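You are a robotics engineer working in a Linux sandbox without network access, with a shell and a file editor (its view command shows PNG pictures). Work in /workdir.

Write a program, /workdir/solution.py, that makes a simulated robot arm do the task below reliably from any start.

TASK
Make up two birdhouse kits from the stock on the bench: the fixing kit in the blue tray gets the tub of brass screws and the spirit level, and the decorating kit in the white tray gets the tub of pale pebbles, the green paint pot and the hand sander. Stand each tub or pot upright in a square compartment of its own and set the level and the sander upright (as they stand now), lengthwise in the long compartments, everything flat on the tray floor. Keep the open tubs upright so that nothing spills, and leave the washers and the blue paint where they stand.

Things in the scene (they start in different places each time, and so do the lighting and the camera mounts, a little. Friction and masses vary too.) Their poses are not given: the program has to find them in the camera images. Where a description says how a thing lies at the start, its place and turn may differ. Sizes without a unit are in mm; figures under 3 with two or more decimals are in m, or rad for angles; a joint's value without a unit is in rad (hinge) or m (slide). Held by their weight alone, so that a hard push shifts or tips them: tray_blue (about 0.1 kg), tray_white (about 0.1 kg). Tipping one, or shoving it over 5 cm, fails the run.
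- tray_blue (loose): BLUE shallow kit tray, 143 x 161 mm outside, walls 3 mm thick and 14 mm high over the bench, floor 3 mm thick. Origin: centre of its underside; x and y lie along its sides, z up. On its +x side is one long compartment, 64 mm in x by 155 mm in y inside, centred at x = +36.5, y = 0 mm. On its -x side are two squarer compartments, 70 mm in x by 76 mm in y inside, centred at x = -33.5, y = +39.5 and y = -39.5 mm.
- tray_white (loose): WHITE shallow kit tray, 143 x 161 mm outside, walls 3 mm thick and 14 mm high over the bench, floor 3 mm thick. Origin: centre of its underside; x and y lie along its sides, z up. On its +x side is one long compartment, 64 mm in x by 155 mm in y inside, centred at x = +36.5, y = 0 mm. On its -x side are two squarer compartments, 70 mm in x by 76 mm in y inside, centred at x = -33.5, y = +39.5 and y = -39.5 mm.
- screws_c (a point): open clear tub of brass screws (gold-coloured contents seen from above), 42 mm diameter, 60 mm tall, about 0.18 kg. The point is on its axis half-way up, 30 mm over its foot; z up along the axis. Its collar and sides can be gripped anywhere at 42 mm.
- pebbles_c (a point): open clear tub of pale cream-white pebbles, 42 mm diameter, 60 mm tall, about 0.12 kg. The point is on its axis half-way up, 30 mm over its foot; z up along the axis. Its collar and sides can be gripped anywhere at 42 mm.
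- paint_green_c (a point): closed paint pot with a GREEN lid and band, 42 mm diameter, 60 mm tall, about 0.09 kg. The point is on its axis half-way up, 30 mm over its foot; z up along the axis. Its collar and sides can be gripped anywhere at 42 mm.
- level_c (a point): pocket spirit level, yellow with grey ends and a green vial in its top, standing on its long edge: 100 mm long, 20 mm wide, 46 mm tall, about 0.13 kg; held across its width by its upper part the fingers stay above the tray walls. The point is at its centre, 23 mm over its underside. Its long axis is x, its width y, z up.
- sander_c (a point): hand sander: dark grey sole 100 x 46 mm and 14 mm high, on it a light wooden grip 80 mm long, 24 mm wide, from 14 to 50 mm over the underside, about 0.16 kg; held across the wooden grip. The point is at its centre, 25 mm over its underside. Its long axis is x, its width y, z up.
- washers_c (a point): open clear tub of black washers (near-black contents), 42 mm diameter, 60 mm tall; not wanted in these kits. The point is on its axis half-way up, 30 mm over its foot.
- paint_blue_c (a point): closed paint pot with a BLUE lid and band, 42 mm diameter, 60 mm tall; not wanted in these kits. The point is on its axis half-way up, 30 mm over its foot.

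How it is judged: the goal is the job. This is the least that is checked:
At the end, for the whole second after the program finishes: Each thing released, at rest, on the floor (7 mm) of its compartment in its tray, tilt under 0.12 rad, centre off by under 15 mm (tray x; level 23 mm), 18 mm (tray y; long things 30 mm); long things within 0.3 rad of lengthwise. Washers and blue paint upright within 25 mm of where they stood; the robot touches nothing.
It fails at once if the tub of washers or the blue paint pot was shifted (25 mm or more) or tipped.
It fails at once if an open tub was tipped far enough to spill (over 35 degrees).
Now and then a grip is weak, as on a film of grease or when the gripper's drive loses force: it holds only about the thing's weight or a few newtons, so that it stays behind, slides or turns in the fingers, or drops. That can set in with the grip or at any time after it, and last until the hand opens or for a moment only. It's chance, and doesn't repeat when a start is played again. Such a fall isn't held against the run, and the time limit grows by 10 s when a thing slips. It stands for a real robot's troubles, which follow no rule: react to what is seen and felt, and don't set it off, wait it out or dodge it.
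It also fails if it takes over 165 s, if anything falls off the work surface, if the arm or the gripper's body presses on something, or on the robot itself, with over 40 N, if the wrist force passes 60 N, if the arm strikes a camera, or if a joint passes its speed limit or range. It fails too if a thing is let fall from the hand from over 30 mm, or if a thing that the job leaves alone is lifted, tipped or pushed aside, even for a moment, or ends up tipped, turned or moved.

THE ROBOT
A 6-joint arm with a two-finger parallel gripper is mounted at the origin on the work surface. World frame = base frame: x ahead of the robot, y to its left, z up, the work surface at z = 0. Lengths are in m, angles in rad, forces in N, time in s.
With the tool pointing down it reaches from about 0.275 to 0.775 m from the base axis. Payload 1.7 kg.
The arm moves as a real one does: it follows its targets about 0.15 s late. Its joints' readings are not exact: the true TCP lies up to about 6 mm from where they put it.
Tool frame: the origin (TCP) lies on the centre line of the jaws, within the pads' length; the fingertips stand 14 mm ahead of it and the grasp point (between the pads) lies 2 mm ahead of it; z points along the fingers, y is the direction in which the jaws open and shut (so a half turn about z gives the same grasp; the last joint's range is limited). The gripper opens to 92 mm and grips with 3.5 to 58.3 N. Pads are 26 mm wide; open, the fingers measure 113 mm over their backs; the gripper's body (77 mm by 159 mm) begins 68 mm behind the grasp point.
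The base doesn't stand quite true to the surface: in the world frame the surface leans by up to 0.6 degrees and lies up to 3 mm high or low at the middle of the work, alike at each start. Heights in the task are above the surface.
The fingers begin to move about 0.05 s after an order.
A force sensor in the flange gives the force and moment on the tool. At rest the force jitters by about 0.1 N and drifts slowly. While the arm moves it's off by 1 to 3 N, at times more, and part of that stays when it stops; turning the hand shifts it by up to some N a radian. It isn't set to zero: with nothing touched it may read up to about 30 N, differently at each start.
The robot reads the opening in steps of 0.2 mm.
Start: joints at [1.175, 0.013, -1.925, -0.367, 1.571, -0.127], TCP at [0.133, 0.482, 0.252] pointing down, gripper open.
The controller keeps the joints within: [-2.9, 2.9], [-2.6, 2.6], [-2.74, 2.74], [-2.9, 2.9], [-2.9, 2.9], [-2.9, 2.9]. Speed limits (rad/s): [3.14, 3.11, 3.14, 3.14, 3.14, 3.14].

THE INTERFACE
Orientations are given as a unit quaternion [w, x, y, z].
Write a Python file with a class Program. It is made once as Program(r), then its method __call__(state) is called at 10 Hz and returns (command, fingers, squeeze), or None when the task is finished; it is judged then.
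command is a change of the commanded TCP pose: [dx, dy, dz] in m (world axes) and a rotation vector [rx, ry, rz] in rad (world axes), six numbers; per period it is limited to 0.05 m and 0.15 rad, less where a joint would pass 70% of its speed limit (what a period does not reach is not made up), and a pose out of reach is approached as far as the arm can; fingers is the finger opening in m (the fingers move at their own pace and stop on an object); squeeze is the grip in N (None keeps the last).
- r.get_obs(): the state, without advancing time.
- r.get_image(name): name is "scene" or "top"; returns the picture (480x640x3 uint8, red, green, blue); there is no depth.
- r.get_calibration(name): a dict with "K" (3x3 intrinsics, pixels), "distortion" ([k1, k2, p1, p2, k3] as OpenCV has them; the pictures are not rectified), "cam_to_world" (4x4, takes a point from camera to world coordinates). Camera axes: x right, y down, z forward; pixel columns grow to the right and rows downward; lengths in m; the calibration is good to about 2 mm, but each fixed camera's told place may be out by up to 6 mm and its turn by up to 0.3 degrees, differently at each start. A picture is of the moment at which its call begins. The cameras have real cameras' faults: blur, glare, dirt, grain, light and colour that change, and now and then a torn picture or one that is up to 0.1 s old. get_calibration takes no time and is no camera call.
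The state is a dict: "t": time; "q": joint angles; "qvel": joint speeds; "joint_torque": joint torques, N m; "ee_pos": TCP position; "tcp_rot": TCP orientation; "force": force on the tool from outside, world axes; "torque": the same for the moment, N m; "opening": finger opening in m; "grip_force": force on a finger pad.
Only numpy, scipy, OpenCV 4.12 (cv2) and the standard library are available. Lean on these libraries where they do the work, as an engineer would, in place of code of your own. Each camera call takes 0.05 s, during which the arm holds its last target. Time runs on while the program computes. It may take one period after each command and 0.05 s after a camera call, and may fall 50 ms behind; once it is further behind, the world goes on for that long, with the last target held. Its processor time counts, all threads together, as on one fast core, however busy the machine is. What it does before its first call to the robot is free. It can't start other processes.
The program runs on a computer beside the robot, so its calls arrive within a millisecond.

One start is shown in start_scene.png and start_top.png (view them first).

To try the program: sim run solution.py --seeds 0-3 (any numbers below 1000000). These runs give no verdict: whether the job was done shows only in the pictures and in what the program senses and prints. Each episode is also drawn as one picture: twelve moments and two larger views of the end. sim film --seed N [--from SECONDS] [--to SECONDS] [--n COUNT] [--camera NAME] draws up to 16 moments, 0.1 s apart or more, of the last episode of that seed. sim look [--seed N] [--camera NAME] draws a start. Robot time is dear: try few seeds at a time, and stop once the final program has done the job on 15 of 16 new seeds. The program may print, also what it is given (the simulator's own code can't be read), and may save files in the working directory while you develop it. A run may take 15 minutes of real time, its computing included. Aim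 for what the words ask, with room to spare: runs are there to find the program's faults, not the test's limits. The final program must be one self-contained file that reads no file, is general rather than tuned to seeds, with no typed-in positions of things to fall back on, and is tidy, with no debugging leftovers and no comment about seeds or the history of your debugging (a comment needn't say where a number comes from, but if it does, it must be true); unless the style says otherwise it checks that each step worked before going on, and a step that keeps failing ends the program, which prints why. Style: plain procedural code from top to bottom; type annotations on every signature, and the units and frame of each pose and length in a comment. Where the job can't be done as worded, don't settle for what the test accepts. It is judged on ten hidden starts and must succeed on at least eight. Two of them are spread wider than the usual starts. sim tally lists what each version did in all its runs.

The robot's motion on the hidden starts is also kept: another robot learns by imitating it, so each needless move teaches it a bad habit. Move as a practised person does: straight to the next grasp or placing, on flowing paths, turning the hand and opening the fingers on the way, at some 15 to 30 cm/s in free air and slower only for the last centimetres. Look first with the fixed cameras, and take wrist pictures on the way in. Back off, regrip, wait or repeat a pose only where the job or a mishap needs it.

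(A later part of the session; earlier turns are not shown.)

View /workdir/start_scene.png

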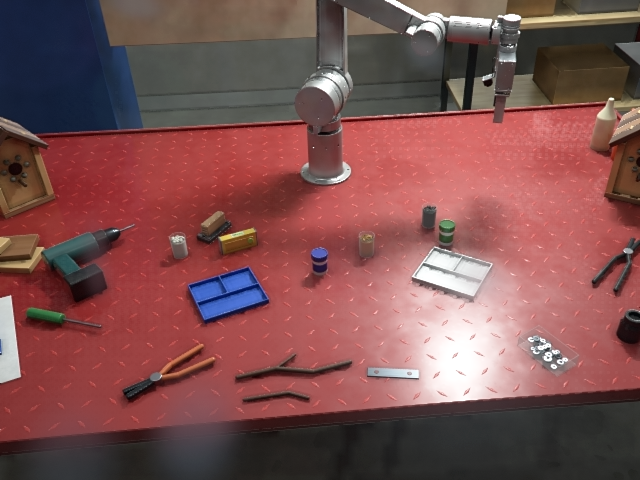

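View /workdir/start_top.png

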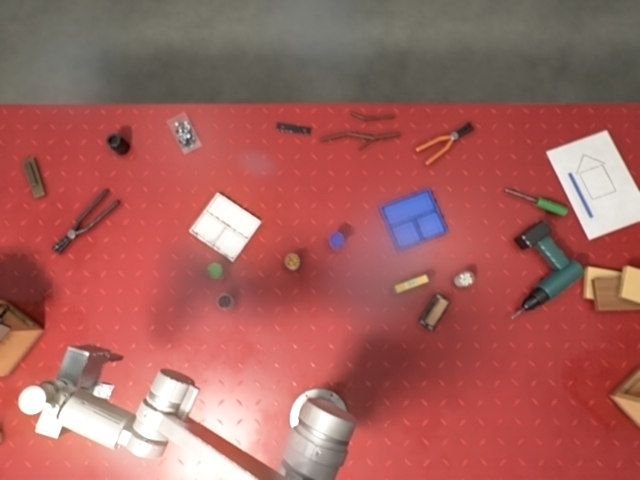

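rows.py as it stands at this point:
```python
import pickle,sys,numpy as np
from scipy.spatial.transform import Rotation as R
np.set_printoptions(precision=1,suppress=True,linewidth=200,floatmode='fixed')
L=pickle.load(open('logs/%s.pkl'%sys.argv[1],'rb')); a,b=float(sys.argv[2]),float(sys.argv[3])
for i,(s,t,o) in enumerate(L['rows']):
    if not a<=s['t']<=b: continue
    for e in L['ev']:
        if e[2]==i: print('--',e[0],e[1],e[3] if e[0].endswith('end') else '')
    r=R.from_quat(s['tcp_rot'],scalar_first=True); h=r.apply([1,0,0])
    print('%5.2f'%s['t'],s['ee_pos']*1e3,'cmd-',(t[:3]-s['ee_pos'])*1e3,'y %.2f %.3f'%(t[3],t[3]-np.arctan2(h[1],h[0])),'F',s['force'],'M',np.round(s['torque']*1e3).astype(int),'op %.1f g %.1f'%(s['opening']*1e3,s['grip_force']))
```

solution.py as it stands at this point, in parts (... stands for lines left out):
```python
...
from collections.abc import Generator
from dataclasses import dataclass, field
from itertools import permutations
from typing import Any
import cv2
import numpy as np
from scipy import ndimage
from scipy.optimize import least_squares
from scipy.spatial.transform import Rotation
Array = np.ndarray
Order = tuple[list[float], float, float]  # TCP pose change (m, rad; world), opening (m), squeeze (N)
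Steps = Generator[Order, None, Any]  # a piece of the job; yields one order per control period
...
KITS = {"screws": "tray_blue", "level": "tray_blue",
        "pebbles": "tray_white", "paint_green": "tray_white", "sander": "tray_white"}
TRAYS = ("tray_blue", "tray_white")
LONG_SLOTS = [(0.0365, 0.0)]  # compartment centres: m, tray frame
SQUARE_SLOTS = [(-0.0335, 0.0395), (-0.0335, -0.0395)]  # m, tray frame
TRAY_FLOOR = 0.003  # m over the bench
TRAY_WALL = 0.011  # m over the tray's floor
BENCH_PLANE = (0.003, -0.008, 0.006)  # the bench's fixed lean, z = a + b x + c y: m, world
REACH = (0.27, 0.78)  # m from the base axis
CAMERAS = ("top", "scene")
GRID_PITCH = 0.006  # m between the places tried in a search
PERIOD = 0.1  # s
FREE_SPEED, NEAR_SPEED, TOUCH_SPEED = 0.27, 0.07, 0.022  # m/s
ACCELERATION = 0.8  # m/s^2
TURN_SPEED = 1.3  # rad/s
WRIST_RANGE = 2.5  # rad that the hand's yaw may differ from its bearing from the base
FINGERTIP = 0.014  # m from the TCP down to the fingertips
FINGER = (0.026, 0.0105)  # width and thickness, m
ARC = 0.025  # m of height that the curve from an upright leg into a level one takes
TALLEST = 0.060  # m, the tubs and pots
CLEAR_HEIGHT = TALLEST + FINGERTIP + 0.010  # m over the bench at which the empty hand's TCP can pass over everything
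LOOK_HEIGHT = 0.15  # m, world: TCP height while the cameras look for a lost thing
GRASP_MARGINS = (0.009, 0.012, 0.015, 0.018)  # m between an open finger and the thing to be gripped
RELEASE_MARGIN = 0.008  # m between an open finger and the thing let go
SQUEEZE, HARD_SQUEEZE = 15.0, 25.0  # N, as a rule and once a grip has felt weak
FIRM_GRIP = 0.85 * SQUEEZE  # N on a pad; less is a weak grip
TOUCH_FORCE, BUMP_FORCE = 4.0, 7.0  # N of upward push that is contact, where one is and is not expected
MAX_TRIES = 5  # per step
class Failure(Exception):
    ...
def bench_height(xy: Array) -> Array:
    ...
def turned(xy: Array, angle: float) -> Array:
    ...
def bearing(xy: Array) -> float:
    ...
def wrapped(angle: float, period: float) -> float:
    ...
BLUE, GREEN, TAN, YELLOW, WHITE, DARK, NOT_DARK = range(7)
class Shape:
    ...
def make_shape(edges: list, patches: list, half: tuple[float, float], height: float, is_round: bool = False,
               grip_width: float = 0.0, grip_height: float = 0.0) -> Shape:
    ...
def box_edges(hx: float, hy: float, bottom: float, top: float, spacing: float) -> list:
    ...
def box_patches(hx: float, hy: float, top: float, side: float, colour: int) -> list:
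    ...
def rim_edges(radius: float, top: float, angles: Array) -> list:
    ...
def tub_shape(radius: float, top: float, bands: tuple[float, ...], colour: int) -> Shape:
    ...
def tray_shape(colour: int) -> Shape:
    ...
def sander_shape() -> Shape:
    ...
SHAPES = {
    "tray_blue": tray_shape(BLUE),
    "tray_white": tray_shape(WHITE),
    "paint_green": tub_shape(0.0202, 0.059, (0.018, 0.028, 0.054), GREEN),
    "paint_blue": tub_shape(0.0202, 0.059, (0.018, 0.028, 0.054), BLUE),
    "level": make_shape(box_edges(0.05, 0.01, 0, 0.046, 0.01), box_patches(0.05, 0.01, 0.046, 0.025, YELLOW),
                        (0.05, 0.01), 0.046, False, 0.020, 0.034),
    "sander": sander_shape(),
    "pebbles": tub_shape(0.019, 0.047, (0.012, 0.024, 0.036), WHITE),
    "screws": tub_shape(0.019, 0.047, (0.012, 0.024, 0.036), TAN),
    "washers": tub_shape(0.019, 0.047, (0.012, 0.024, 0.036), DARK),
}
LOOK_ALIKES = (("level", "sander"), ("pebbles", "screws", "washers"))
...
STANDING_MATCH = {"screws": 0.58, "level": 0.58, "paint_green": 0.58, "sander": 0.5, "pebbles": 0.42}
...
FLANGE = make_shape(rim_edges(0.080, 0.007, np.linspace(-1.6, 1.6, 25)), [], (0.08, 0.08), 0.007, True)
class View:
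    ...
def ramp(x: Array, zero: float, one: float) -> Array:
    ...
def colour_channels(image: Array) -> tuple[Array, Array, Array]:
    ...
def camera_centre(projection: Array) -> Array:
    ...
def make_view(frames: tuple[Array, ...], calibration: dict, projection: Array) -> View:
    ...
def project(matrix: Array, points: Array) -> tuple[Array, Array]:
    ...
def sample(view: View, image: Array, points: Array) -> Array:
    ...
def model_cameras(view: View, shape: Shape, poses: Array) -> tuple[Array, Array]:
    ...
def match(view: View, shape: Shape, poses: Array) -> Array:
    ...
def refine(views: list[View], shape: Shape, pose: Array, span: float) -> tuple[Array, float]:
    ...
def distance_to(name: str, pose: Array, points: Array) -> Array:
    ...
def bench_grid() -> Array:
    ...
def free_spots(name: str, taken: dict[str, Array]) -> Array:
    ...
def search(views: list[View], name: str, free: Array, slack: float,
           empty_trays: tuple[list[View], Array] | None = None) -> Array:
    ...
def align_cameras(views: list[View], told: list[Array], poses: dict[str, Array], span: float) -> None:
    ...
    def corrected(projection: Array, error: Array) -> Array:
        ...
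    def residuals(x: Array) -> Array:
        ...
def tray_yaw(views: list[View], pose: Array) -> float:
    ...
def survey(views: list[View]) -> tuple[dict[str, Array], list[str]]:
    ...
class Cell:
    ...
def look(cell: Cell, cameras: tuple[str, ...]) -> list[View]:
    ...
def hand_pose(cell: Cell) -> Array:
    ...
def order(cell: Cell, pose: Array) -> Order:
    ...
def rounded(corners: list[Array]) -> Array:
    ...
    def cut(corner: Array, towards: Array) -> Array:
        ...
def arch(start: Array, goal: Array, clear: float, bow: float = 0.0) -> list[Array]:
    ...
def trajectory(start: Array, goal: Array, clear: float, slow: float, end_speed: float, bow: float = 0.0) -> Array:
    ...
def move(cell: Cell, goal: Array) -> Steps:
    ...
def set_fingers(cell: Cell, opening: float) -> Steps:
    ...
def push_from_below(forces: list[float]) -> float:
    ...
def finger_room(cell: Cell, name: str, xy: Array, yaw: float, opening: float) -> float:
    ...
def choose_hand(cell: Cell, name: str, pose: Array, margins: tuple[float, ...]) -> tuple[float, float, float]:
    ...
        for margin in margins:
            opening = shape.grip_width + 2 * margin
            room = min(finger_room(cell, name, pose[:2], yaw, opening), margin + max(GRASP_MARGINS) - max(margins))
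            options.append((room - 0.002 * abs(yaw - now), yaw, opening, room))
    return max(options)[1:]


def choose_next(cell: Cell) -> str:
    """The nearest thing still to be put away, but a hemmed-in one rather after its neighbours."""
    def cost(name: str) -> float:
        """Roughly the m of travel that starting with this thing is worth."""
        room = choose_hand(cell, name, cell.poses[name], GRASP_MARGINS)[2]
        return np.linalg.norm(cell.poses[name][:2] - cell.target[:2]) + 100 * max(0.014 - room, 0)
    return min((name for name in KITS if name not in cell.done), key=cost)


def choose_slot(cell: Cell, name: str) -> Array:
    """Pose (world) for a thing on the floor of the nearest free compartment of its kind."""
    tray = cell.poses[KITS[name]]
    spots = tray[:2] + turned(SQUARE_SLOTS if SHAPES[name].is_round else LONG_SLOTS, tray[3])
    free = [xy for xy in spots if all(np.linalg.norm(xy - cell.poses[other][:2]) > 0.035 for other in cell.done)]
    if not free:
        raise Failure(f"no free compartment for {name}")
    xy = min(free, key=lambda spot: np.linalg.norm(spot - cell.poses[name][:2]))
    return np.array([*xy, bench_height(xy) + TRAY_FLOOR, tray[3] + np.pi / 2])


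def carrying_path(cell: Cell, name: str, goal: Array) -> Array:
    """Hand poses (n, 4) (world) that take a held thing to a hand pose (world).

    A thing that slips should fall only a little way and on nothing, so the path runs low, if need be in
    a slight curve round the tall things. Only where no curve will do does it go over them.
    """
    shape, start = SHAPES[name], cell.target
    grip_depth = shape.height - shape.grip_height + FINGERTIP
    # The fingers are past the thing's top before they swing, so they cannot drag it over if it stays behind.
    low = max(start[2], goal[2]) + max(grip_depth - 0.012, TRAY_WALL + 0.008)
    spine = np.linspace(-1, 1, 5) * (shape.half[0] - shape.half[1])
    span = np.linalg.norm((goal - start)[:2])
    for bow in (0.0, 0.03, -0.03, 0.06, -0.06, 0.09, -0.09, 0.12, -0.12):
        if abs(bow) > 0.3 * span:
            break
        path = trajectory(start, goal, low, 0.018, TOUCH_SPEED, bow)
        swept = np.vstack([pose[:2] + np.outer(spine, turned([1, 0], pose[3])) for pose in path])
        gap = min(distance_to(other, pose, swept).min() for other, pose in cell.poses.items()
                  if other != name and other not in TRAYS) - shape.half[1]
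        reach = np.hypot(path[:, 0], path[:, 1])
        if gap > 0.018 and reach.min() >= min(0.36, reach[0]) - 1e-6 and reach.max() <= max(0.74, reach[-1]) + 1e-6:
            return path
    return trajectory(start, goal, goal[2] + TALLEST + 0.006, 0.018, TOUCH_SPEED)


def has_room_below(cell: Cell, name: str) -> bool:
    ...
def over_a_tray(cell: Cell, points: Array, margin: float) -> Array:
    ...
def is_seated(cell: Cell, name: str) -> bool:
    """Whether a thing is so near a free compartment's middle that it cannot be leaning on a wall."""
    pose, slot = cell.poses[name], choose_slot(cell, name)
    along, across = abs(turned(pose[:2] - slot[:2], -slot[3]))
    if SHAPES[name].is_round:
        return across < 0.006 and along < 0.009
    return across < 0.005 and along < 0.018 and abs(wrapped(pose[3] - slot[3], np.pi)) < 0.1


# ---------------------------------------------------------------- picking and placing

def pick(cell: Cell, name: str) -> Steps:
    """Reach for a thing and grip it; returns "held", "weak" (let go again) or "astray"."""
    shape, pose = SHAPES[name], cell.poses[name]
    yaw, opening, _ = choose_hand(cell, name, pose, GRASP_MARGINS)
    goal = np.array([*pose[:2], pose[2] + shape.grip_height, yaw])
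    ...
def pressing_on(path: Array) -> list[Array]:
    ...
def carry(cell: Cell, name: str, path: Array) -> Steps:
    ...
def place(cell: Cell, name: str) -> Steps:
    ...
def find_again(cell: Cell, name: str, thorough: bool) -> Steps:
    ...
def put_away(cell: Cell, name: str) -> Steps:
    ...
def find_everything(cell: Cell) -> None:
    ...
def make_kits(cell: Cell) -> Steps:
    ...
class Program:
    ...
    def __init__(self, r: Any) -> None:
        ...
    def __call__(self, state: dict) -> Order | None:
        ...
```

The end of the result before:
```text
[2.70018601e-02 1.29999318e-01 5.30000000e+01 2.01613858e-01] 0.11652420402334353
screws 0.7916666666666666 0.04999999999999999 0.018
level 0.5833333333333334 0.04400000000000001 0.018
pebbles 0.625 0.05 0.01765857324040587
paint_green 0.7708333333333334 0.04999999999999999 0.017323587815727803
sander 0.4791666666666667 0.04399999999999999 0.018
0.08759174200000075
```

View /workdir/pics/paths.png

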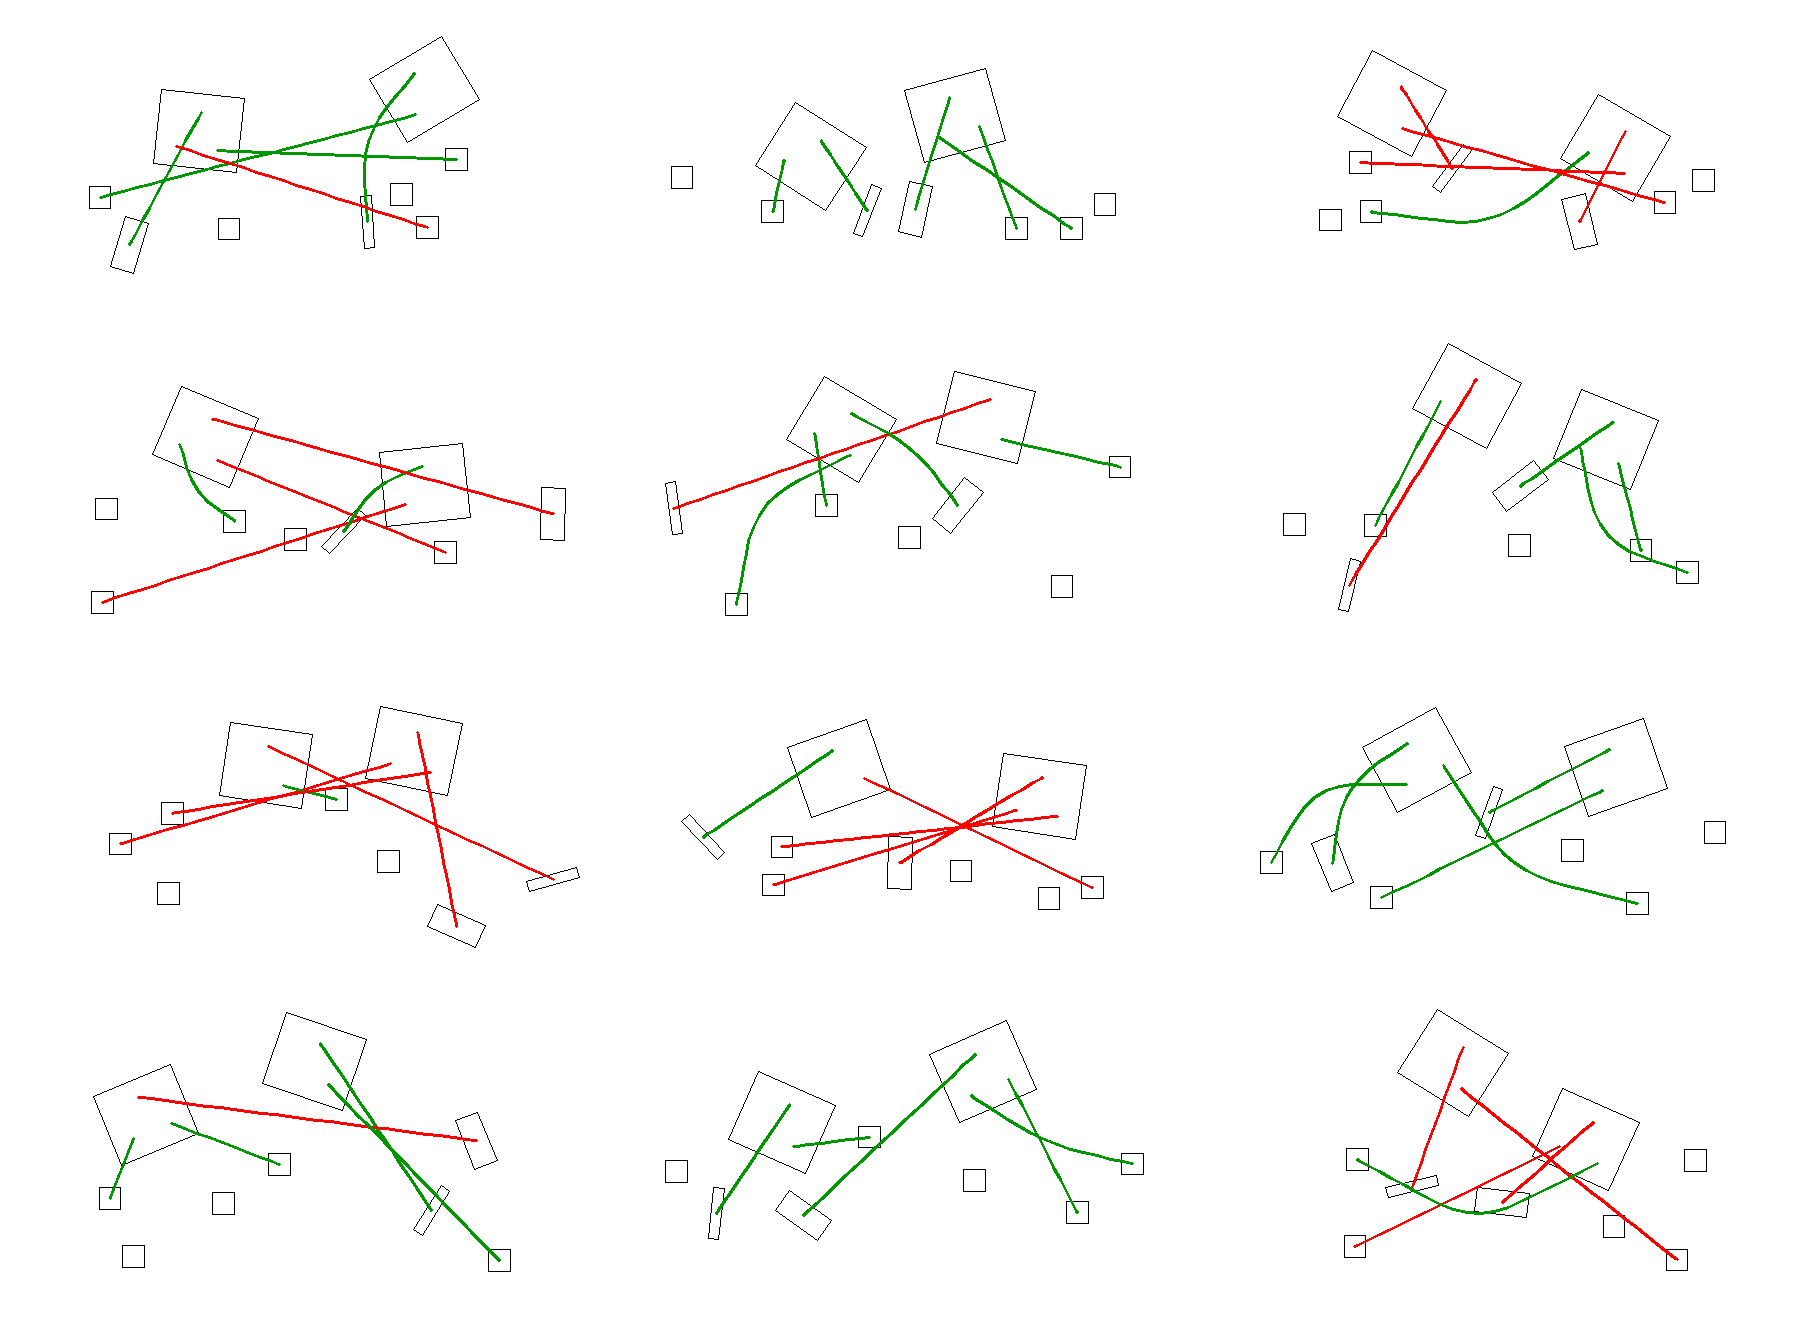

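```bash
cd /workdir; cat > ed.py <<'E'
s=open('solution.py').read()
def rep(a,b):
    global s
    assert s.count(a)==1,(s.count(a),a); s=s.replace(a,b)
def between(a,b,new):
    global s
    i=s.index(a); j=s.index(b,i); s=s[:i]+new+s[j:]
rep("spine = np.linspace(-1, 1, 5) * (shape.half[0] - shape.half[1])","spine = np.zeros(1) if shape.is_round else np.linspace(-1, 1, 5) * (shape.half[0] - 0.4 * shape.half[1])")
rep("if gap > 0.018 and","if gap > 0.02 and")
between('def choose_next(','def carrying_path(','''def choose_next(cell: Cell) -> str:
    """The nearest thing still to be put away; but a kit's long thing rather first and a hemmed-in one late."""
    todo = [name for name in KITS if name not in cell.done]

    def cost(name: str) -> float:
        """Roughly the m of travel that starting with this thing is worth."""
        room = choose_hand(cell, name, cell.poses[name], GRASP_MARGINS)[2]
        in_the_way = SHAPES[name].is_round and any(KITS[other] == KITS[name] and not SHAPES[other].is_round
                                                   for other in todo)
        return np.linalg.norm(cell.poses[name][:2] - cell.target[:2]) + 0.4 * in_the_way + 100 * max(0.014 - room, 0)
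    return min(todo, key=cost)


def free_slots(cell: Cell, name: str) -> list[Array]:
    """Poses (world) for a thing on the floor of each free compartment of its kind."""
    tray = cell.poses[KITS[name]]
    spots = tray[:2] + turned(SQUARE_SLOTS if SHAPES[name].is_round else LONG_SLOTS, tray[3])
    return [np.array([*xy, bench_height(xy) + TRAY_FLOOR, tray[3] + np.pi / 2]) for xy in spots
            if all(np.linalg.norm(xy - cell.poses[other][:2]) > 0.035 for other in cell.done)]


def choose_slot(cell: Cell, name: str) -> Array:
    """The nearest free slot (a pose, world), or the one that is out of the way of the kit's next tub."""
    slots = free_slots(cell, name)
    if not slots:
        raise Failure(f"no free compartment for {name}")
    for other in KITS:
        if other != name and other not in cell.done and KITS[other] == KITS[name] and SHAPES[other].is_round:
            return max(slots, key=lambda slot: np.linalg.norm(slot[:2] - cell.poses[other][:2]))
    return min(slots, key=lambda slot: np.linalg.norm(slot[:2] - cell.poses[name][:2]))


''')
between('''    pose, slot = cell.poses[name], choose_slot(cell, name)
    along''','# ---------------------------------------------------------------- picking','''    pose, is_round = cell.poses[name], SHAPES[name].is_round
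    limits = (0.009, 0.006) if is_round else (0.018, 0.005)  # m along and across the tray's long side
    return any(np.all(abs(turned(pose[:2] - slot[:2], -slot[3])) < limits)
               and (is_round or abs(wrapped(pose[3] - slot[3], np.pi)) < 0.1) for slot in free_slots(cell, name))


''')
open('solution.py','w').write(s)
E
python3 ed.py; OMP_NUM_THREADS=1 python3 t9.py
cat > inj.py <<'E'
_Q=Program
class Program(_Q):
    def __init__(s,r): super().__init__(r); s.used=set(); s.n=0; s.shift=False; s.weak=False
    def __call__(s,st):
        if LOG['ev'] and PLAN.get('tray') and not s.shift and LOG['ev'][-1][1]=='sander' and LOG['ev'][-1][0]=='pick':
            p=s.cell.poses['tray_white']; p[:2]+=turned([PLAN['tray'],0],p[3]); s.shift=True; s.undo=True
        if s.weak:
            if s.cell.opening>0: s.weak=False
            else: st=dict(st,grip_force=min(st['grip_force'],3.5))
        o=super().__call__(st)
        if o is None: return o
        e=LOG['ev'][-1]; k=len(LOG['rows'])-e[2]
        if getattr(s,'undo',0) and e[1]!='sander':
            p=s.cell.poses['tray_white']; p[:2]-=turned([PLAN['tray'],0],p[3]); s.undo=False
        if e[0]=='place' and e[1] in PLAN and e[1] not in s.used:
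            m=PLAN[e[1]]; z=st['ee_pos'][2]
            if (m=='stay' and k==1) or (m=='mid' and k==8) or (m=='late' and k>9 and z<.075):
                s.used.add(e[1]); s.n=5 if m=='stay' else 2; s.w=SHAPES[e[1]].grip_width+.001; print('inject',e[1],m,st['t'])
            if (m=='weak0' and k==2) or (m=='weak' and k==6): s.used.add(e[1]); s.weak=True; print('inject',e[1],m,st['t'])
        if s.n: s.n-=1; o=(o[0],s.w,o[2])
        if s.weak: o=(o[0],o[1],3.5)
        return o
E
(cat solution.py tail.py inj.py; echo "PLAN={'screws':'weak0','level':'weak','pebbles':'late','paint_green':'weak','tray':.013}") > dbg.py; sim run dbg.py --seeds 6-7
(cat solution.py tail.py inj.py; echo "PLAN={'sander':'weak0','paint_green':'mid','screws':'mid','pebbles':'mid','level':'stay','tray':-.013}") > dbg.py; sim run dbg.py --seeds 9-10
```

```text
screws 0.8958333333333334 0.049999999999999996 0.018
level 0.7291666666666666 0.044 0.018
pebbles 0.9375 0.04999999999999999 0.01653813043804196
paint_green 0.9375 0.04999999999999999 0.01723611446295363
sander 0.7916666666666666 0.04399999999999999 0.018
0.09625851699999999
seed 6: ran (44.98 s, 1.02 s of it while the program computed)
  peaks (forces smoothed over 0.04 s; joint_speed as a share of its limit): {'wrist_N': 19.6, 'joint_speed': 0.36}
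  printed:
    inject pebbles late 6.7667
    Set pebbles down [0. 0. 8.] mm from where it should have touched.
    The sander seems to have come down on a wall.
    inject level weak 19.3083
    Set level down [-236. -506.   -4.] mm from where it should have touched.
    inject screws weak0 30.3583
    The grip on screws failed at the lift.
    inject paint_green weak 35.8583
    Set paint_green down [-100.  321.   -1.] mm from where it should have touched.
    Finished, but the scene camera cannot confirm screws, level.
    log 220943_15914
seed 7: ran (43.36 s, 0.56 s of it while the program computed)
  peaks (forces smoothed over 0.04 s; joint_speed as a share of its limit): {'wrist_N': 17.82, 'joint_speed': 0.42}
  printed:
    inject paint_green weak 3.6083
    inject level weak 9.2083
    Set level down [-234. -155.   -2.] mm from where it should have touched.
    inject pebbles late 26.25
    Set pebbles down [ 0.  0. 10.] mm from where it should have touched.
    inject screws weak0 37.1083
    The grip on screws failed at the lift.
    Both kits are made up.
    log 220938_15915
seed 6 drawn, picture: /workdir/pics/film_60_6.png
seed 7 drawn, picture: /workdir/pics/film_60_7.png
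2 run
seed 9: ran (15.6 s, 1.3 s of it while the program computed)
  peaks (forces smoothed over 0.04 s; joint_speed as a share of its limit): {'wrist_N': 19.58, 'joint_speed': 0.31}
  printed:
    inject sander weak0 3.675
    The grip on sander failed at the lift.
    The sander seems to have come down on a wall.
    Set sander down [ 0.  0. 12.] mm from where it should have touched.
    Stopped: cannot see sander standing upright anywhere near where it was lost
    log 220985_18485
seed 10: ran (15.52 s, 1.12 s of it while the program computed)
  peaks (forces smoothed over 0.04 s; joint_speed as a share of its limit): {'wrist_N': 12.79, 'joint_speed': 0.5}
  printed:
    inject level stay 3.6667
    The grip on level failed at the lift.
    inject screws mid 9.8667
    Lost hold of screws.
    Stopped: cannot see screws standing upright anywhere near where it was lost
    log 220987_18486
seed 9 drawn, picture: /workdir/pics/film_62_9.png
seed 10 drawn, picture: /workdir/pics/film_62_10.png
2 run
```

View /workdir/pics/film_60_6.png

View /workdir/pics/film_62_9.png

View /workdir/pics/film_62_10.png

```bash
cd /workdir; python3 rows.py 220985_18485 3.4 11.5 | cut -c1-150;  python3 rows.py 220987_18486 9.4 10.6 | cut -c1-150; sim film --seed 10 --from 9.8 --to 10.6 --n 9
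```

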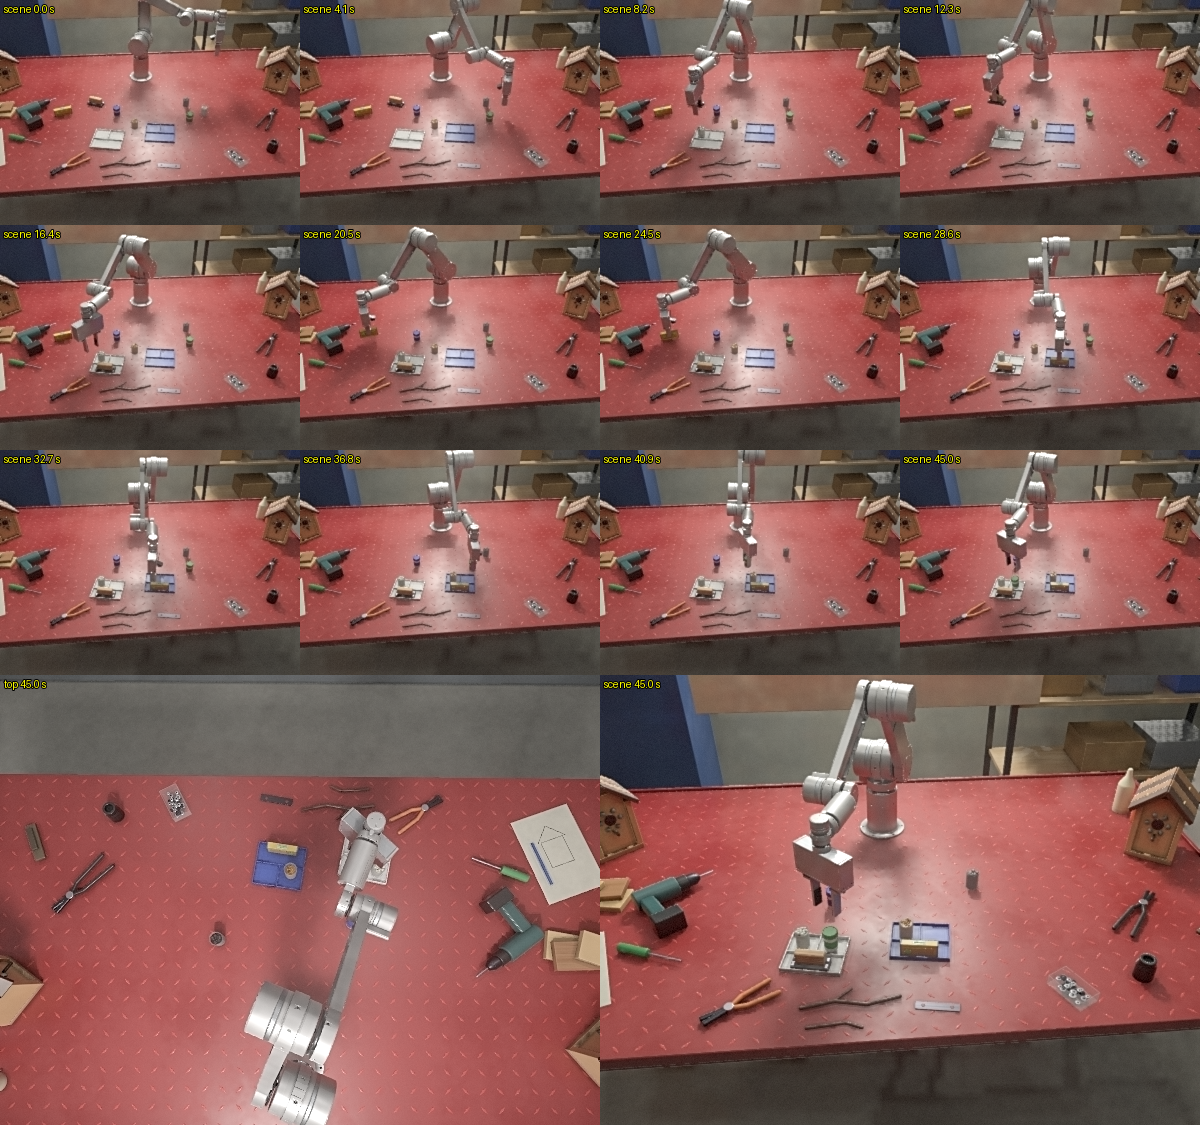

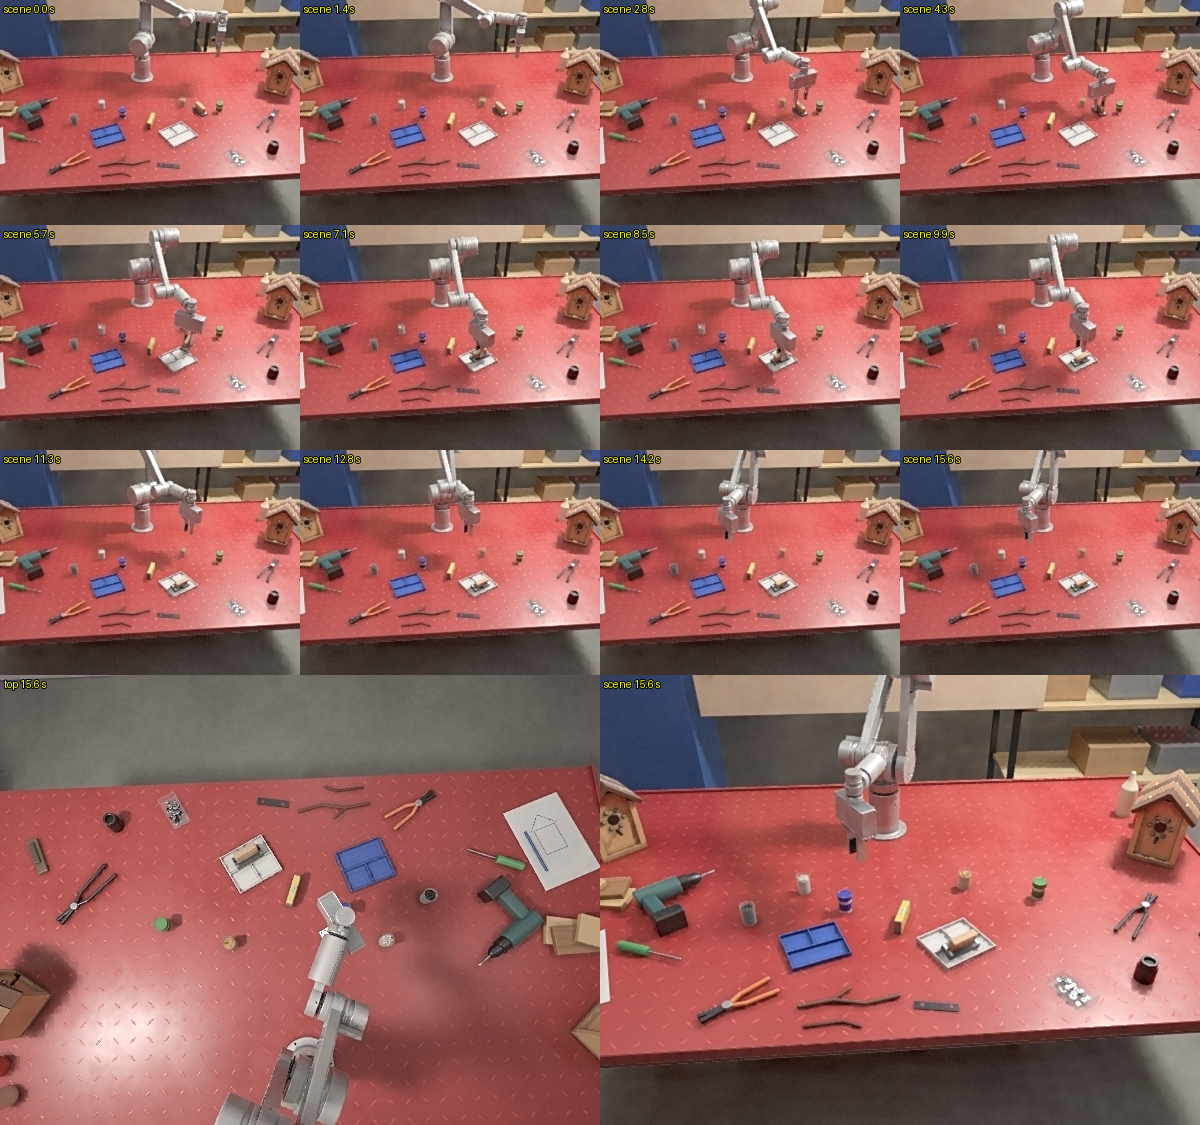

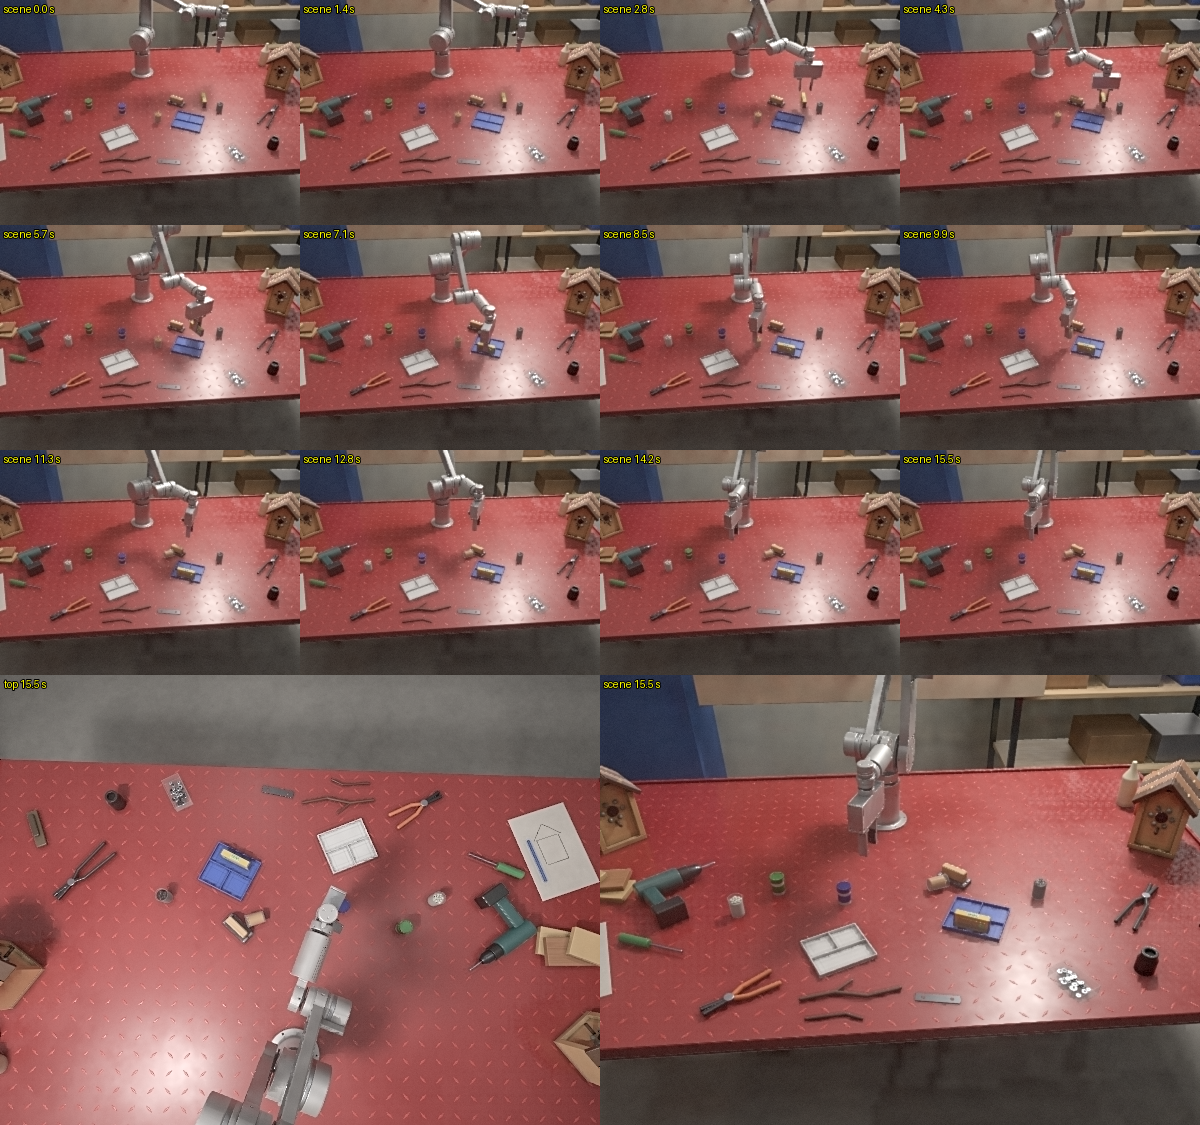

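```text
 3.48 [435.8 321.1  39.4] cmd- [ 0.1  0.1 -1.0] y 0.38 0.000 F [-5.8 -2.0 -5.1] M [152 -26  91] op 31.0 g 0.0
-- pick_end sander held
-- place sander 
 3.58 [435.9 321.0  39.4] cmd- [-0.0  0.1  4.8] y 0.38 0.000 F [-5.0 -4.0 -3.5] M [-59  -8 103] op 23.9 g 15.0
 3.67 [436.0 321.1  39.4] cmd- [-0.1  0.1 18.0] y 0.38 -0.002 F [-4.9 -4.3 -1.9] M [-46  59 107] op 23.9 g 15.0
 3.77 [435.0 320.5  39.8] cmd- [0.9 0.7 8.1] y 0.38 -0.001 F [-4.4 -4.1 -7.6] M [ -31 -118   89] op 23.9 g 3.5
 3.88 [434.8 320.4  47.9] cmd- [ 1.2  0.8 -9.5] y 0.38 0.002 F [-4.8 -4.2 -4.6] M [ -25 -104  100] op 29.9 g 0.0
 3.98 [437.2 321.8  53.6] cmd- [ -1.3  -0.6 -15.2] y 0.38 0.002 F [-4.7 -3.8 -4.3] M [  -5 -133   99] op 40.4 g 0.0
-- place_end sander weak
-- pick sander 
 4.08 [437.6 322.0  47.2] cmd- [-1.6 -0.8 -8.8] y 0.38 0.002 F [-4.3 -3.4 -5.1] M [ -15 -128  100] op 41.7 g 0.0
 4.17 [435.7 320.9  39.0] cmd- [ 0.3  0.3 -0.6] y 0.38 0.002 F [-4.9 -3.5 -5.0] M [ -23 -120   97] op 41.9 g 0.0
 4.28 [435.7 320.9  38.1] cmd- [0.2 0.3 0.3] y 0.38 0.002 F [-4.7 -3.4 -4.7] M [ -17 -131  111] op 42.1 g 0.0
 4.38 [435.9 321.0  38.3] cmd- [0.0 0.2 0.1] y 0.38 0.001 F [-5.0 -3.5 -4.6] M [  -3 -128   94] op 36.1 g 0.0
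-- pick_end sander held
-- place sander 
 4.47 [435.9 321.0  38.4] cmd- [-0.0  0.1  5.8] y 0.38 0.001 F [-4.9 -3.3 -5.1] M [  35 -116  106] op 23.9 g 15.0
 4.58 [435.9 321.0  38.4] cmd- [ 0.0  0.1 18.8] y 0.38 -0.007 F [-4.6 -3.2 -5.7] M [  36 -152   98] op 23.9 g 15.0
 4.67 [435.6 320.9  40.4] cmd- [ 6.4 -3.8 29.5] y 0.32 -0.060 F [-4.5 -3.9 -7.3] M [ -14 -124   88] op 23.9 g 15.0
 4.78 [435.4 320.7  49.7] cmd- [ 23.5 -15.2  28.1] y 0.23 -0.145 F [-4.5 -4.3 -7.0] M [ -31 -130  100] op 23.9 g 15.0
 4.88 [438.5 319.4  63.1] cmd- [ 41.3 -28.1  18.3] y 0.11 -0.235 F [-6.1 -2.6 -6.0] M [ 62 -19 119] op 23.9 g 15.0
 4.97 [450.8 312.3  74.5] cmd- [ 48.3 -34.1   8.1] y -0.02 -0.289 F [-6.0 -4.0 -6.4] M [ 17 -55 117] op 23.9 g 15.0
 5.08 [469.7 300.4  82.1] cmd- [ 47.4 -34.5   0.7] y -0.14 -0.309 F [-5.7 -3.0 -5.8] M [-36 -95 113] op 23.9 g 15.0
 5.17 [490.2 287.4  86.8] cmd- [ 44.3 -33.3  -4.0] y -0.27 -0.314 F [-5.8 -3.8 -6.1] M [ -53 -130  106] op 23.9 g 15.0
 5.28 [508.7 274.5  87.3] cmd- [ 42.9 -32.1  -4.6] y -0.39 -0.315 F [-5.3 -4.5 -6.7] M [ -81 -116  134] op 23.9 g 15.0
 5.38 [526.2 262.2  86.9] cmd- [ 42.8 -31.7  -4.2] y -0.52 -0.315 F [-6.0 -3.6 -6.7] M [ -98 -106  138] op 23.9 g 15.0
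 5.47 [543.5 250.4  86.9] cmd- [ 43.4 -32.0  -4.2] y -0.65 -0.316 F [-7.0 -3.8 -6.3] M [-78 -90 136] op 23.9 g 15.0
 5.58 [560.9 238.6  87.0] cmd- [ 44.9 -33.2  -5.1] y -0.77 -0.316 F [-6.0 -4.0 -6.2] M [-74 -69 153] op 23.9 g 15.0
 5.67 [578.6 226.7  87.1] cmd- [ 48.0 -35.3  -7.9] y -0.90 -0.315 F [-7.4 -4.8 -6.4] M [-74 -49 131] op 23.9 g 15.0
 5.78 [597.2 214.2  86.8] cmd- [ 48.0 -35.5 -13.9] y -1.00 -0.290 F [-6.5 -4.1 -6.5] M [-90 -49 142] op 23.9 g 15.0
 5.88 [617.3 200.8  85.3] cmd- [ 37.5 -28.8 -23.0] y -1.05 -0.224 F [-6.5 -2.0 -6.5] M [-92 -39 130] op 23.9 g 15.0
 5.97 [637.0 187.8  81.2] cmd- [ 18.6 -16.3 -27.5] y -1.07 -0.134 F [-5.7 -3.1 -6.0] M [-151  -94  127] op 23.9 g 15.0
 6.08 [650.7 178.4  72.9] cmd- [  4.8  -6.8 -24.5] y -1.07 -0.059 F [-5.1 -3.7 -6.3] M [-158 -154  125] op 23.9 g 15.0
 6.17 [654.4 174.3  61.4] cmd- [  1.2  -2.7 -17.1] y -1.07 -0.021 F [-6.5 -3.4 -7.0] M [-129  -62  110] op 23.9 g 15.0
 6.28 [654.4 173.3  52.9] cmd- [  1.1  -1.8 -11.7] y -1.07 -0.008 F [-7.0 -3.0 -6.7] M [-99 -35 122] op 23.9 g 15.0
 6.38 [656.8 173.5  51.0] cmd- [-1.3 -1.9  0.0] y -1.07 -0.004 F [-10.0  -3.1   6.3] M [-160  854  115] op 23.9 g 15.0
 6.47 [658.7 173.7  50.8] cmd- [-3.2 -2.2  5.5] y -1.07 -0.003 F [-11.2  -2.9  12.4] M [-256 1211  108] op 24.1 g 15.2
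 6.58 [657.9 173.6  51.0] cmd- [-2.8 -2.2 16.8] y -1.07 -0.003 F [-6.7 -2.1 -4.8] M [-37 -47 127] op 24.1 g 14.9
 6.67 [655.7 173.0  53.0] cmd- [-2.3 -2.6 23.3] y -1.07 -0.002 F [-7.1 -2.3 -7.4] M [-91 -14 131] op 24.1 g 14.9
 6.78 [654.9 172.3  61.4] cmd- [-4.0 -3.3  9.1] y -1.07 -0.001 F [-7.3 -3.1 -7.5] M [-99 -21 138] op 24.1 g 14.9
 6.88 [655.0 171.5  73.0] cmd- [ -4.6  -2.8 -14.0] y -1.07 -0.000 F [-7.1 -2.6 -6.0] M [-98 -26 132] op 24.1 g 14.9
 6.97 [653.4 170.3  75.4] cmd- [ -3.1  -1.6 -22.9] y -1.07 0.001 F [-7.4 -2.5 -5.7] M [-94 -32 117] op 24.1 g 14.9
 7.08 [651.9 169.4  68.8] cmd- [ -1.7  -0.7 -21.1] y -1.07 0.001 F [-6.9 -3.0 -6.3] M [-113  -25  122] op 24.1 g 14.9
 7.17 [650.4 168.9  57.7] cmd- [ -0.1  -0.2 -13.7] y -1.07 0.001 F [-7.3 -3.6 -6.5] M [-98 -31 114] op 24.1 g 14.9
 7.28 [650.3 168.9  50.7] cmd- [-0.0 -0.2  0.0] y -1.07 0.001 F [-11.5  -3.4  15.2] M [-318 1065   98] op 24.1 g 15.1
 7.38 [652.6 169.3  50.7] cmd- [-2.3 -0.5  5.2] y -1.07 0.001 F [-11.5  -4.1  14.3] M [-299 1146  110] op 24.1 g 15.1
 7.47 [652.5 169.2  50.8] cmd- [-1.4 -0.1 16.7] y -1.07 0.001 F [-5.0 -3.2  3.6] M [ -42 -451  121] op 24.1 g 14.9
 7.58 [650.2 168.9  51.1] cmd- [ 4.5  2.3 25.3] y -1.07 0.001 F [-7.5 -2.9 -6.9] M [-117  -31  113] op 24.1 g 14.9
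 7.67 [648.7 168.6  57.3] cmd- [10.6  5.0 13.7] y -1.07 0.001 F [-7.9 -3.1 -7.0] M [-112   12  134] op 24.1 g 14.9
 7.78 [651.9 169.1  69.0] cmd- [ 8.7  5.2 -9.9] y -1.07 0.001 F [-8.1 -2.9 -6.1] M [-102   17  120] op 24.1 g 14.9
 7.88 [659.7 170.4  76.8] cmd- [  1.2   4.0 -24.4] y -1.07 0.002 F [-6.8 -2.5 -5.6] M [-105  -90  118] op 24.1 g 14.9
 7.97 [662.4 171.7  69.6] cmd- [ -1.6   2.7 -21.9] y -1.07 0.003 F [-6.6 -2.1 -5.3] M [-83 -68 134] op 24.1 g 14.9
 8.07 [660.5 172.7  55.8] cmd- [  0.3   1.8 -11.8] y -1.07 0.002 F [-6.5 -2.6 -6.7] M [-75 -27 108] op 24.1 g 14.9
 8.18 [661.2 173.7  50.2] cmd- [-0.4  0.8  0.0] y -1.07 0.001 F [-11.6  -4.3   9.5] M [-561 1143  117] op 24.3 g 15.2
 8.28 [663.3 174.3  50.3] cmd- [-2.5  0.1  5.1] y -1.07 0.000 F [-10.5  -4.1  10.5] M [-433 1083  107] op 24.3 g 15.2
 8.38 [663.4 174.3  50.5] cmd- [-3.0 -0.1 16.3] y -1.07 0.000 F [-6.7 -4.0  4.5] M [-314   69  121] op 24.1 g 15.0
 8.47 [661.4 174.0  51.0] cmd- [-2.6 -0.7 24.5] y -1.07 0.000 F [-7.4 -2.8 -6.8] M [-100  -11  128] op 24.1 g 14.8
 8.57 [660.0 173.8  58.1] cmd- [-3.8 -1.9 11.9] y -1.07 0.001 F [-7.4 -2.9 -6.9] M [-110   -6  138] op 24.1 g 14.8
 8.68 [660.1 173.8  70.6] cmd- [ -4.5  -2.2 -11.9] y -1.07 0.001 F [-6.9 -2.4 -6.1] M [-109   -5  130] op 24.1 g 14.8
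 8.78 [658.6 173.6  74.3] cmd- [ -3.0  -2.0 -22.0] y -1.07 0.001 F [-6.8 -2.6 -5.2] M [-105  -22   99] op 24.1 g 14.8
 8.88 [656.9 173.3  68.2] cmd- [ -1.4  -1.7 -20.6] y -1.07 -0.000 F [-6.4 -2.5 -6.1] M [-100  -17  101] op 24.1 g 14.8
 8.97 [655.4 173.0  57.5] cmd- [  0.1  -1.5 -13.6] y -1.07 -0.001 F [-6.9 -2.7 -7.2] M [-91 -19 110] op 24.1 g 14.8
 9.07 [655.1 173.0  50.4] cmd- [ 0.4 -1.5  0.0] y -1.07 -0.001 F [-12.3  -3.6  12.8] M [-414 1123   89] op 24.3 g 15.1
 9.18 [657.4 173.4  50.3] cmd- [-1.8 -1.8  0.1] y -1.07 -0.001 F [-11.4  -3.2  14.6] M [-354 1211  106] op 24.3 g 15.3
 9.28 [656.5 173.2  49.3] cmd- [-0.9 -1.7  1.1] y -1.07 -0.001 F [-6.7 -2.8 -4.1] M [-77 -95 114] op 30.0 g 0.2
-- place_end sander astray
 9.38 [655.1 173.0  47.9] cmd- [ 0.5 -1.4  8.1] y -1.07 -0.002 F [-6.8 -2.4 -5.6] M [-115  -83  124] op 38.8 g 0.2
 9.47 [654.8 173.0  48.3] cmd- [ 0.7 -1.4 20.6] y -1.07 -0.002 F [-6.7 -2.9 -5.5] M [-82 -66 127] op 39.9 g 0.1
 9.57 [654.5 172.9  52.0] cmd- [ 0.8 -1.3 34.2] y -1.07 -0.002 F [-7.5 -3.0 -6.4] M [-95 -63 143] op 39.9 g 0.2
 9.68 [654.2 172.6  61.7] cmd- [-8.4  1.7 37.4] y -1.07 -0.001 F [-7.1 -2.5 -6.1] M [-80 -74 127] op 39.9 g 0.1
 9.78 [653.8 172.2  77.1] cmd- [-28.7   8.0  31.2] y -1.07 -0.001 F [-6.8 -3.2 -5.3] M [-82 -51 124] op 39.9 g 0.0
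 9.88 [651.2 172.0  94.8] cmd- [-50.5  15.1  19.4] y -1.07 0.001 F [-5.7 -4.4 -4.2] M [-150 -118  105] op 39.9 g 0.0
 9.97 [636.2 174.6 105.5] cmd- [-60.1  19.4  12.4] y -1.07 0.004 F [-6.0 -3.0 -5.5] M [-139  -60  110] op 39.9 g 0.0
10.07 [613.3 180.7 112.1] cmd- [-62.0  20.3   8.6] y -1.07 0.004 F [-7.8 -3.1 -4.7] M [-104  -39  119] op 39.9 g 0.0
10.18 [588.9 187.8 117.0] cmd- [-62.4  20.2   6.5] y -1.07 0.004 F [-7.2 -2.6 -5.1] M [-105  -39  123] op 39.9 g 0.0
10.28 [564.1 194.9 120.4] cmd- [-62.4  20.0   5.9] y -1.07 0.004 F [-6.8 -3.6 -5.0] M [-95 -20 113] op 39.9 g 0.0
10.38 [539.3 202.1 123.1] cmd- [-62.4  19.9   6.0] y -1.07 0.004 F [-6.4 -2.9 -5.5] M [-105  -30  108] op 39.9 g 0.0
10.47 [514.5 209.2 125.8] cmd- [-62.3  19.8   6.1] y -1.07 0.004 F [-7.3 -3.0 -5.9] M [-96 -19 122] op 39.9 g 0.0
10.57 [489.7 216.3 128.6] cmd- [-62.4  19.6   6.1] y -1.07 0.004 F [-7.4 -2.1 -6.0] M [-98 -24 115] op 39.9 g 0.0
10.68 [464.9 223.4 131.4] cmd- [-62.4  19.5   6.1] y -1.07 0.004 F [-7.4 -4.0 -6.7] M [-81 -39 120] op 39.9 g 0.0
10.78 [440.2 230.6 134.2] cmd- [-62.4  19.4   6.1] y -1.07 0.004 F [-8.0 -3.7 -5.2] M [-105  -18  114] op 39.9 g 0.0
10.88 [415.4 237.7 136.9] cmd- [-62.4  19.2   6.1] y -1.07 0.004 F [-5.8 -3.9 -4.3] M [-109  -30  120] op 39.9 g 0.0
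10.97 [390.8 244.9 139.9] cmd- [-62.3  19.0   5.9] y -1.07 0.004 F [-6.9 -3.0 -3.9] M [-111  -28  124] op 39.9 g 0.0
11.07 [366.7 252.4 143.4] cmd- [-57.7  17.0   4.6] y -1.07 0.004 F [-8.7 -1.9 -4.8] M [-95 -18 116] op 39.9 g 0.0
11.18 [342.3 259.4 146.2] cmd- [-45.7  13.4   3.2] y -1.07 0.004 F [-7.0 -2.7 -4.3] M [-87   4 137] op 39.9 g 0.0
11.28 [321.0 265.4 148.8] cmd- [-29.9   9.0   1.2] y -1.07 0.003 F [-7.0 -2.3 -5.2] M [-80  24 113] op 39.9 g 0.0
11.38 [305.5 269.9 150.8] cmd- [-13.1  -0.8  -0.8] y -1.07 0.002 F [-7.1 -4.0 -5.1] M [-76  31 107] op 39.9 g 0.0
 9.47 [544.1  57.7  45.9] cmd- [-0.0 15.1 38.2] y 1.15 0.000 F [ 1.9 11.0  2.8] M [-443  -40  263] op 41.7 g 15.0
 9.57 [544.3  57.9  61.9] cmd- [-3.6 39.1 27.9] y 1.15 0.001 F [ 1.8 10.3  4.6] M [-559  -83  248] op 41.7 g 15.0
 9.67 [543.7  65.1  76.4] cmd- [-6.5 58.4 15.0] y 1.15 0.006 F [ 2.3 10.7  5.4] M [-613  -73  255] op 41.7 g 15.0
 9.77 [541.8  83.6  85.6] cmd- [-8.2 66.2  5.5] y 1.15 0.006 F [ 1.9 10.2  5.2] M [-527  -63  242] op 41.7 g 15.0
 9.87 [538.6 108.3  89.2] cmd- [-8.5 67.8 -1.4] y 1.15 0.005 F [ 1.7 11.3  5.2] M [-456  -48  231] op 41.7 g 15.0
 9.97 [535.5 134.6  91.5] cmd- [ -8.2  62.2 -11.8] y 1.15 0.004 F [ 1.4 11.4  6.2] M [-458  -32  263] op 42.6 g 0.0
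10.07 [533.2 160.8  91.9] cmd- [ -6.8  43.0 -25.5] y 1.15 0.003 F [ 1.7 10.4  7.2] M [-421  -75  245] op 42.9 g 0.0
-- place_end screws astray
10.17 [529.9 183.4  85.9] cmd- [-3.5 20.5  0.0] y 1.15 0.001 F [ 1.7 12.1  8.0] M [-363  -54  238] op 37.1 g 0.0
10.27 [527.5 196.7  75.6] cmd- [-6.2  9.0 11.6] y 1.15 0.000 F [ 1.4 11.7  6.8] M [-380  -76  238] op 32.3 g 0.0
10.37 [524.3 200.7  74.7] cmd- [-14.6   9.2  15.4] y 1.15 0.001 F [ 3.2 11.3  5.4] M [-453  -58  249] op 52.6 g 0.0
10.47 [524.7 203.8  86.1] cmd- [-33.3  12.6   8.5] y 1.15 0.003 F [ 3.5 10.2  7.0] M [-463 -120  237] op 57.3 g 0.0
10.57 [517.0 207.9  91.8] cmd- [-48.7  16.8   8.6] y 1.15 0.003 F [ 3.8 10.9  6.3] M [-466 -109  268] op 57.9 g 0.0
picture: /workdir/pics/part_2_10.png
```

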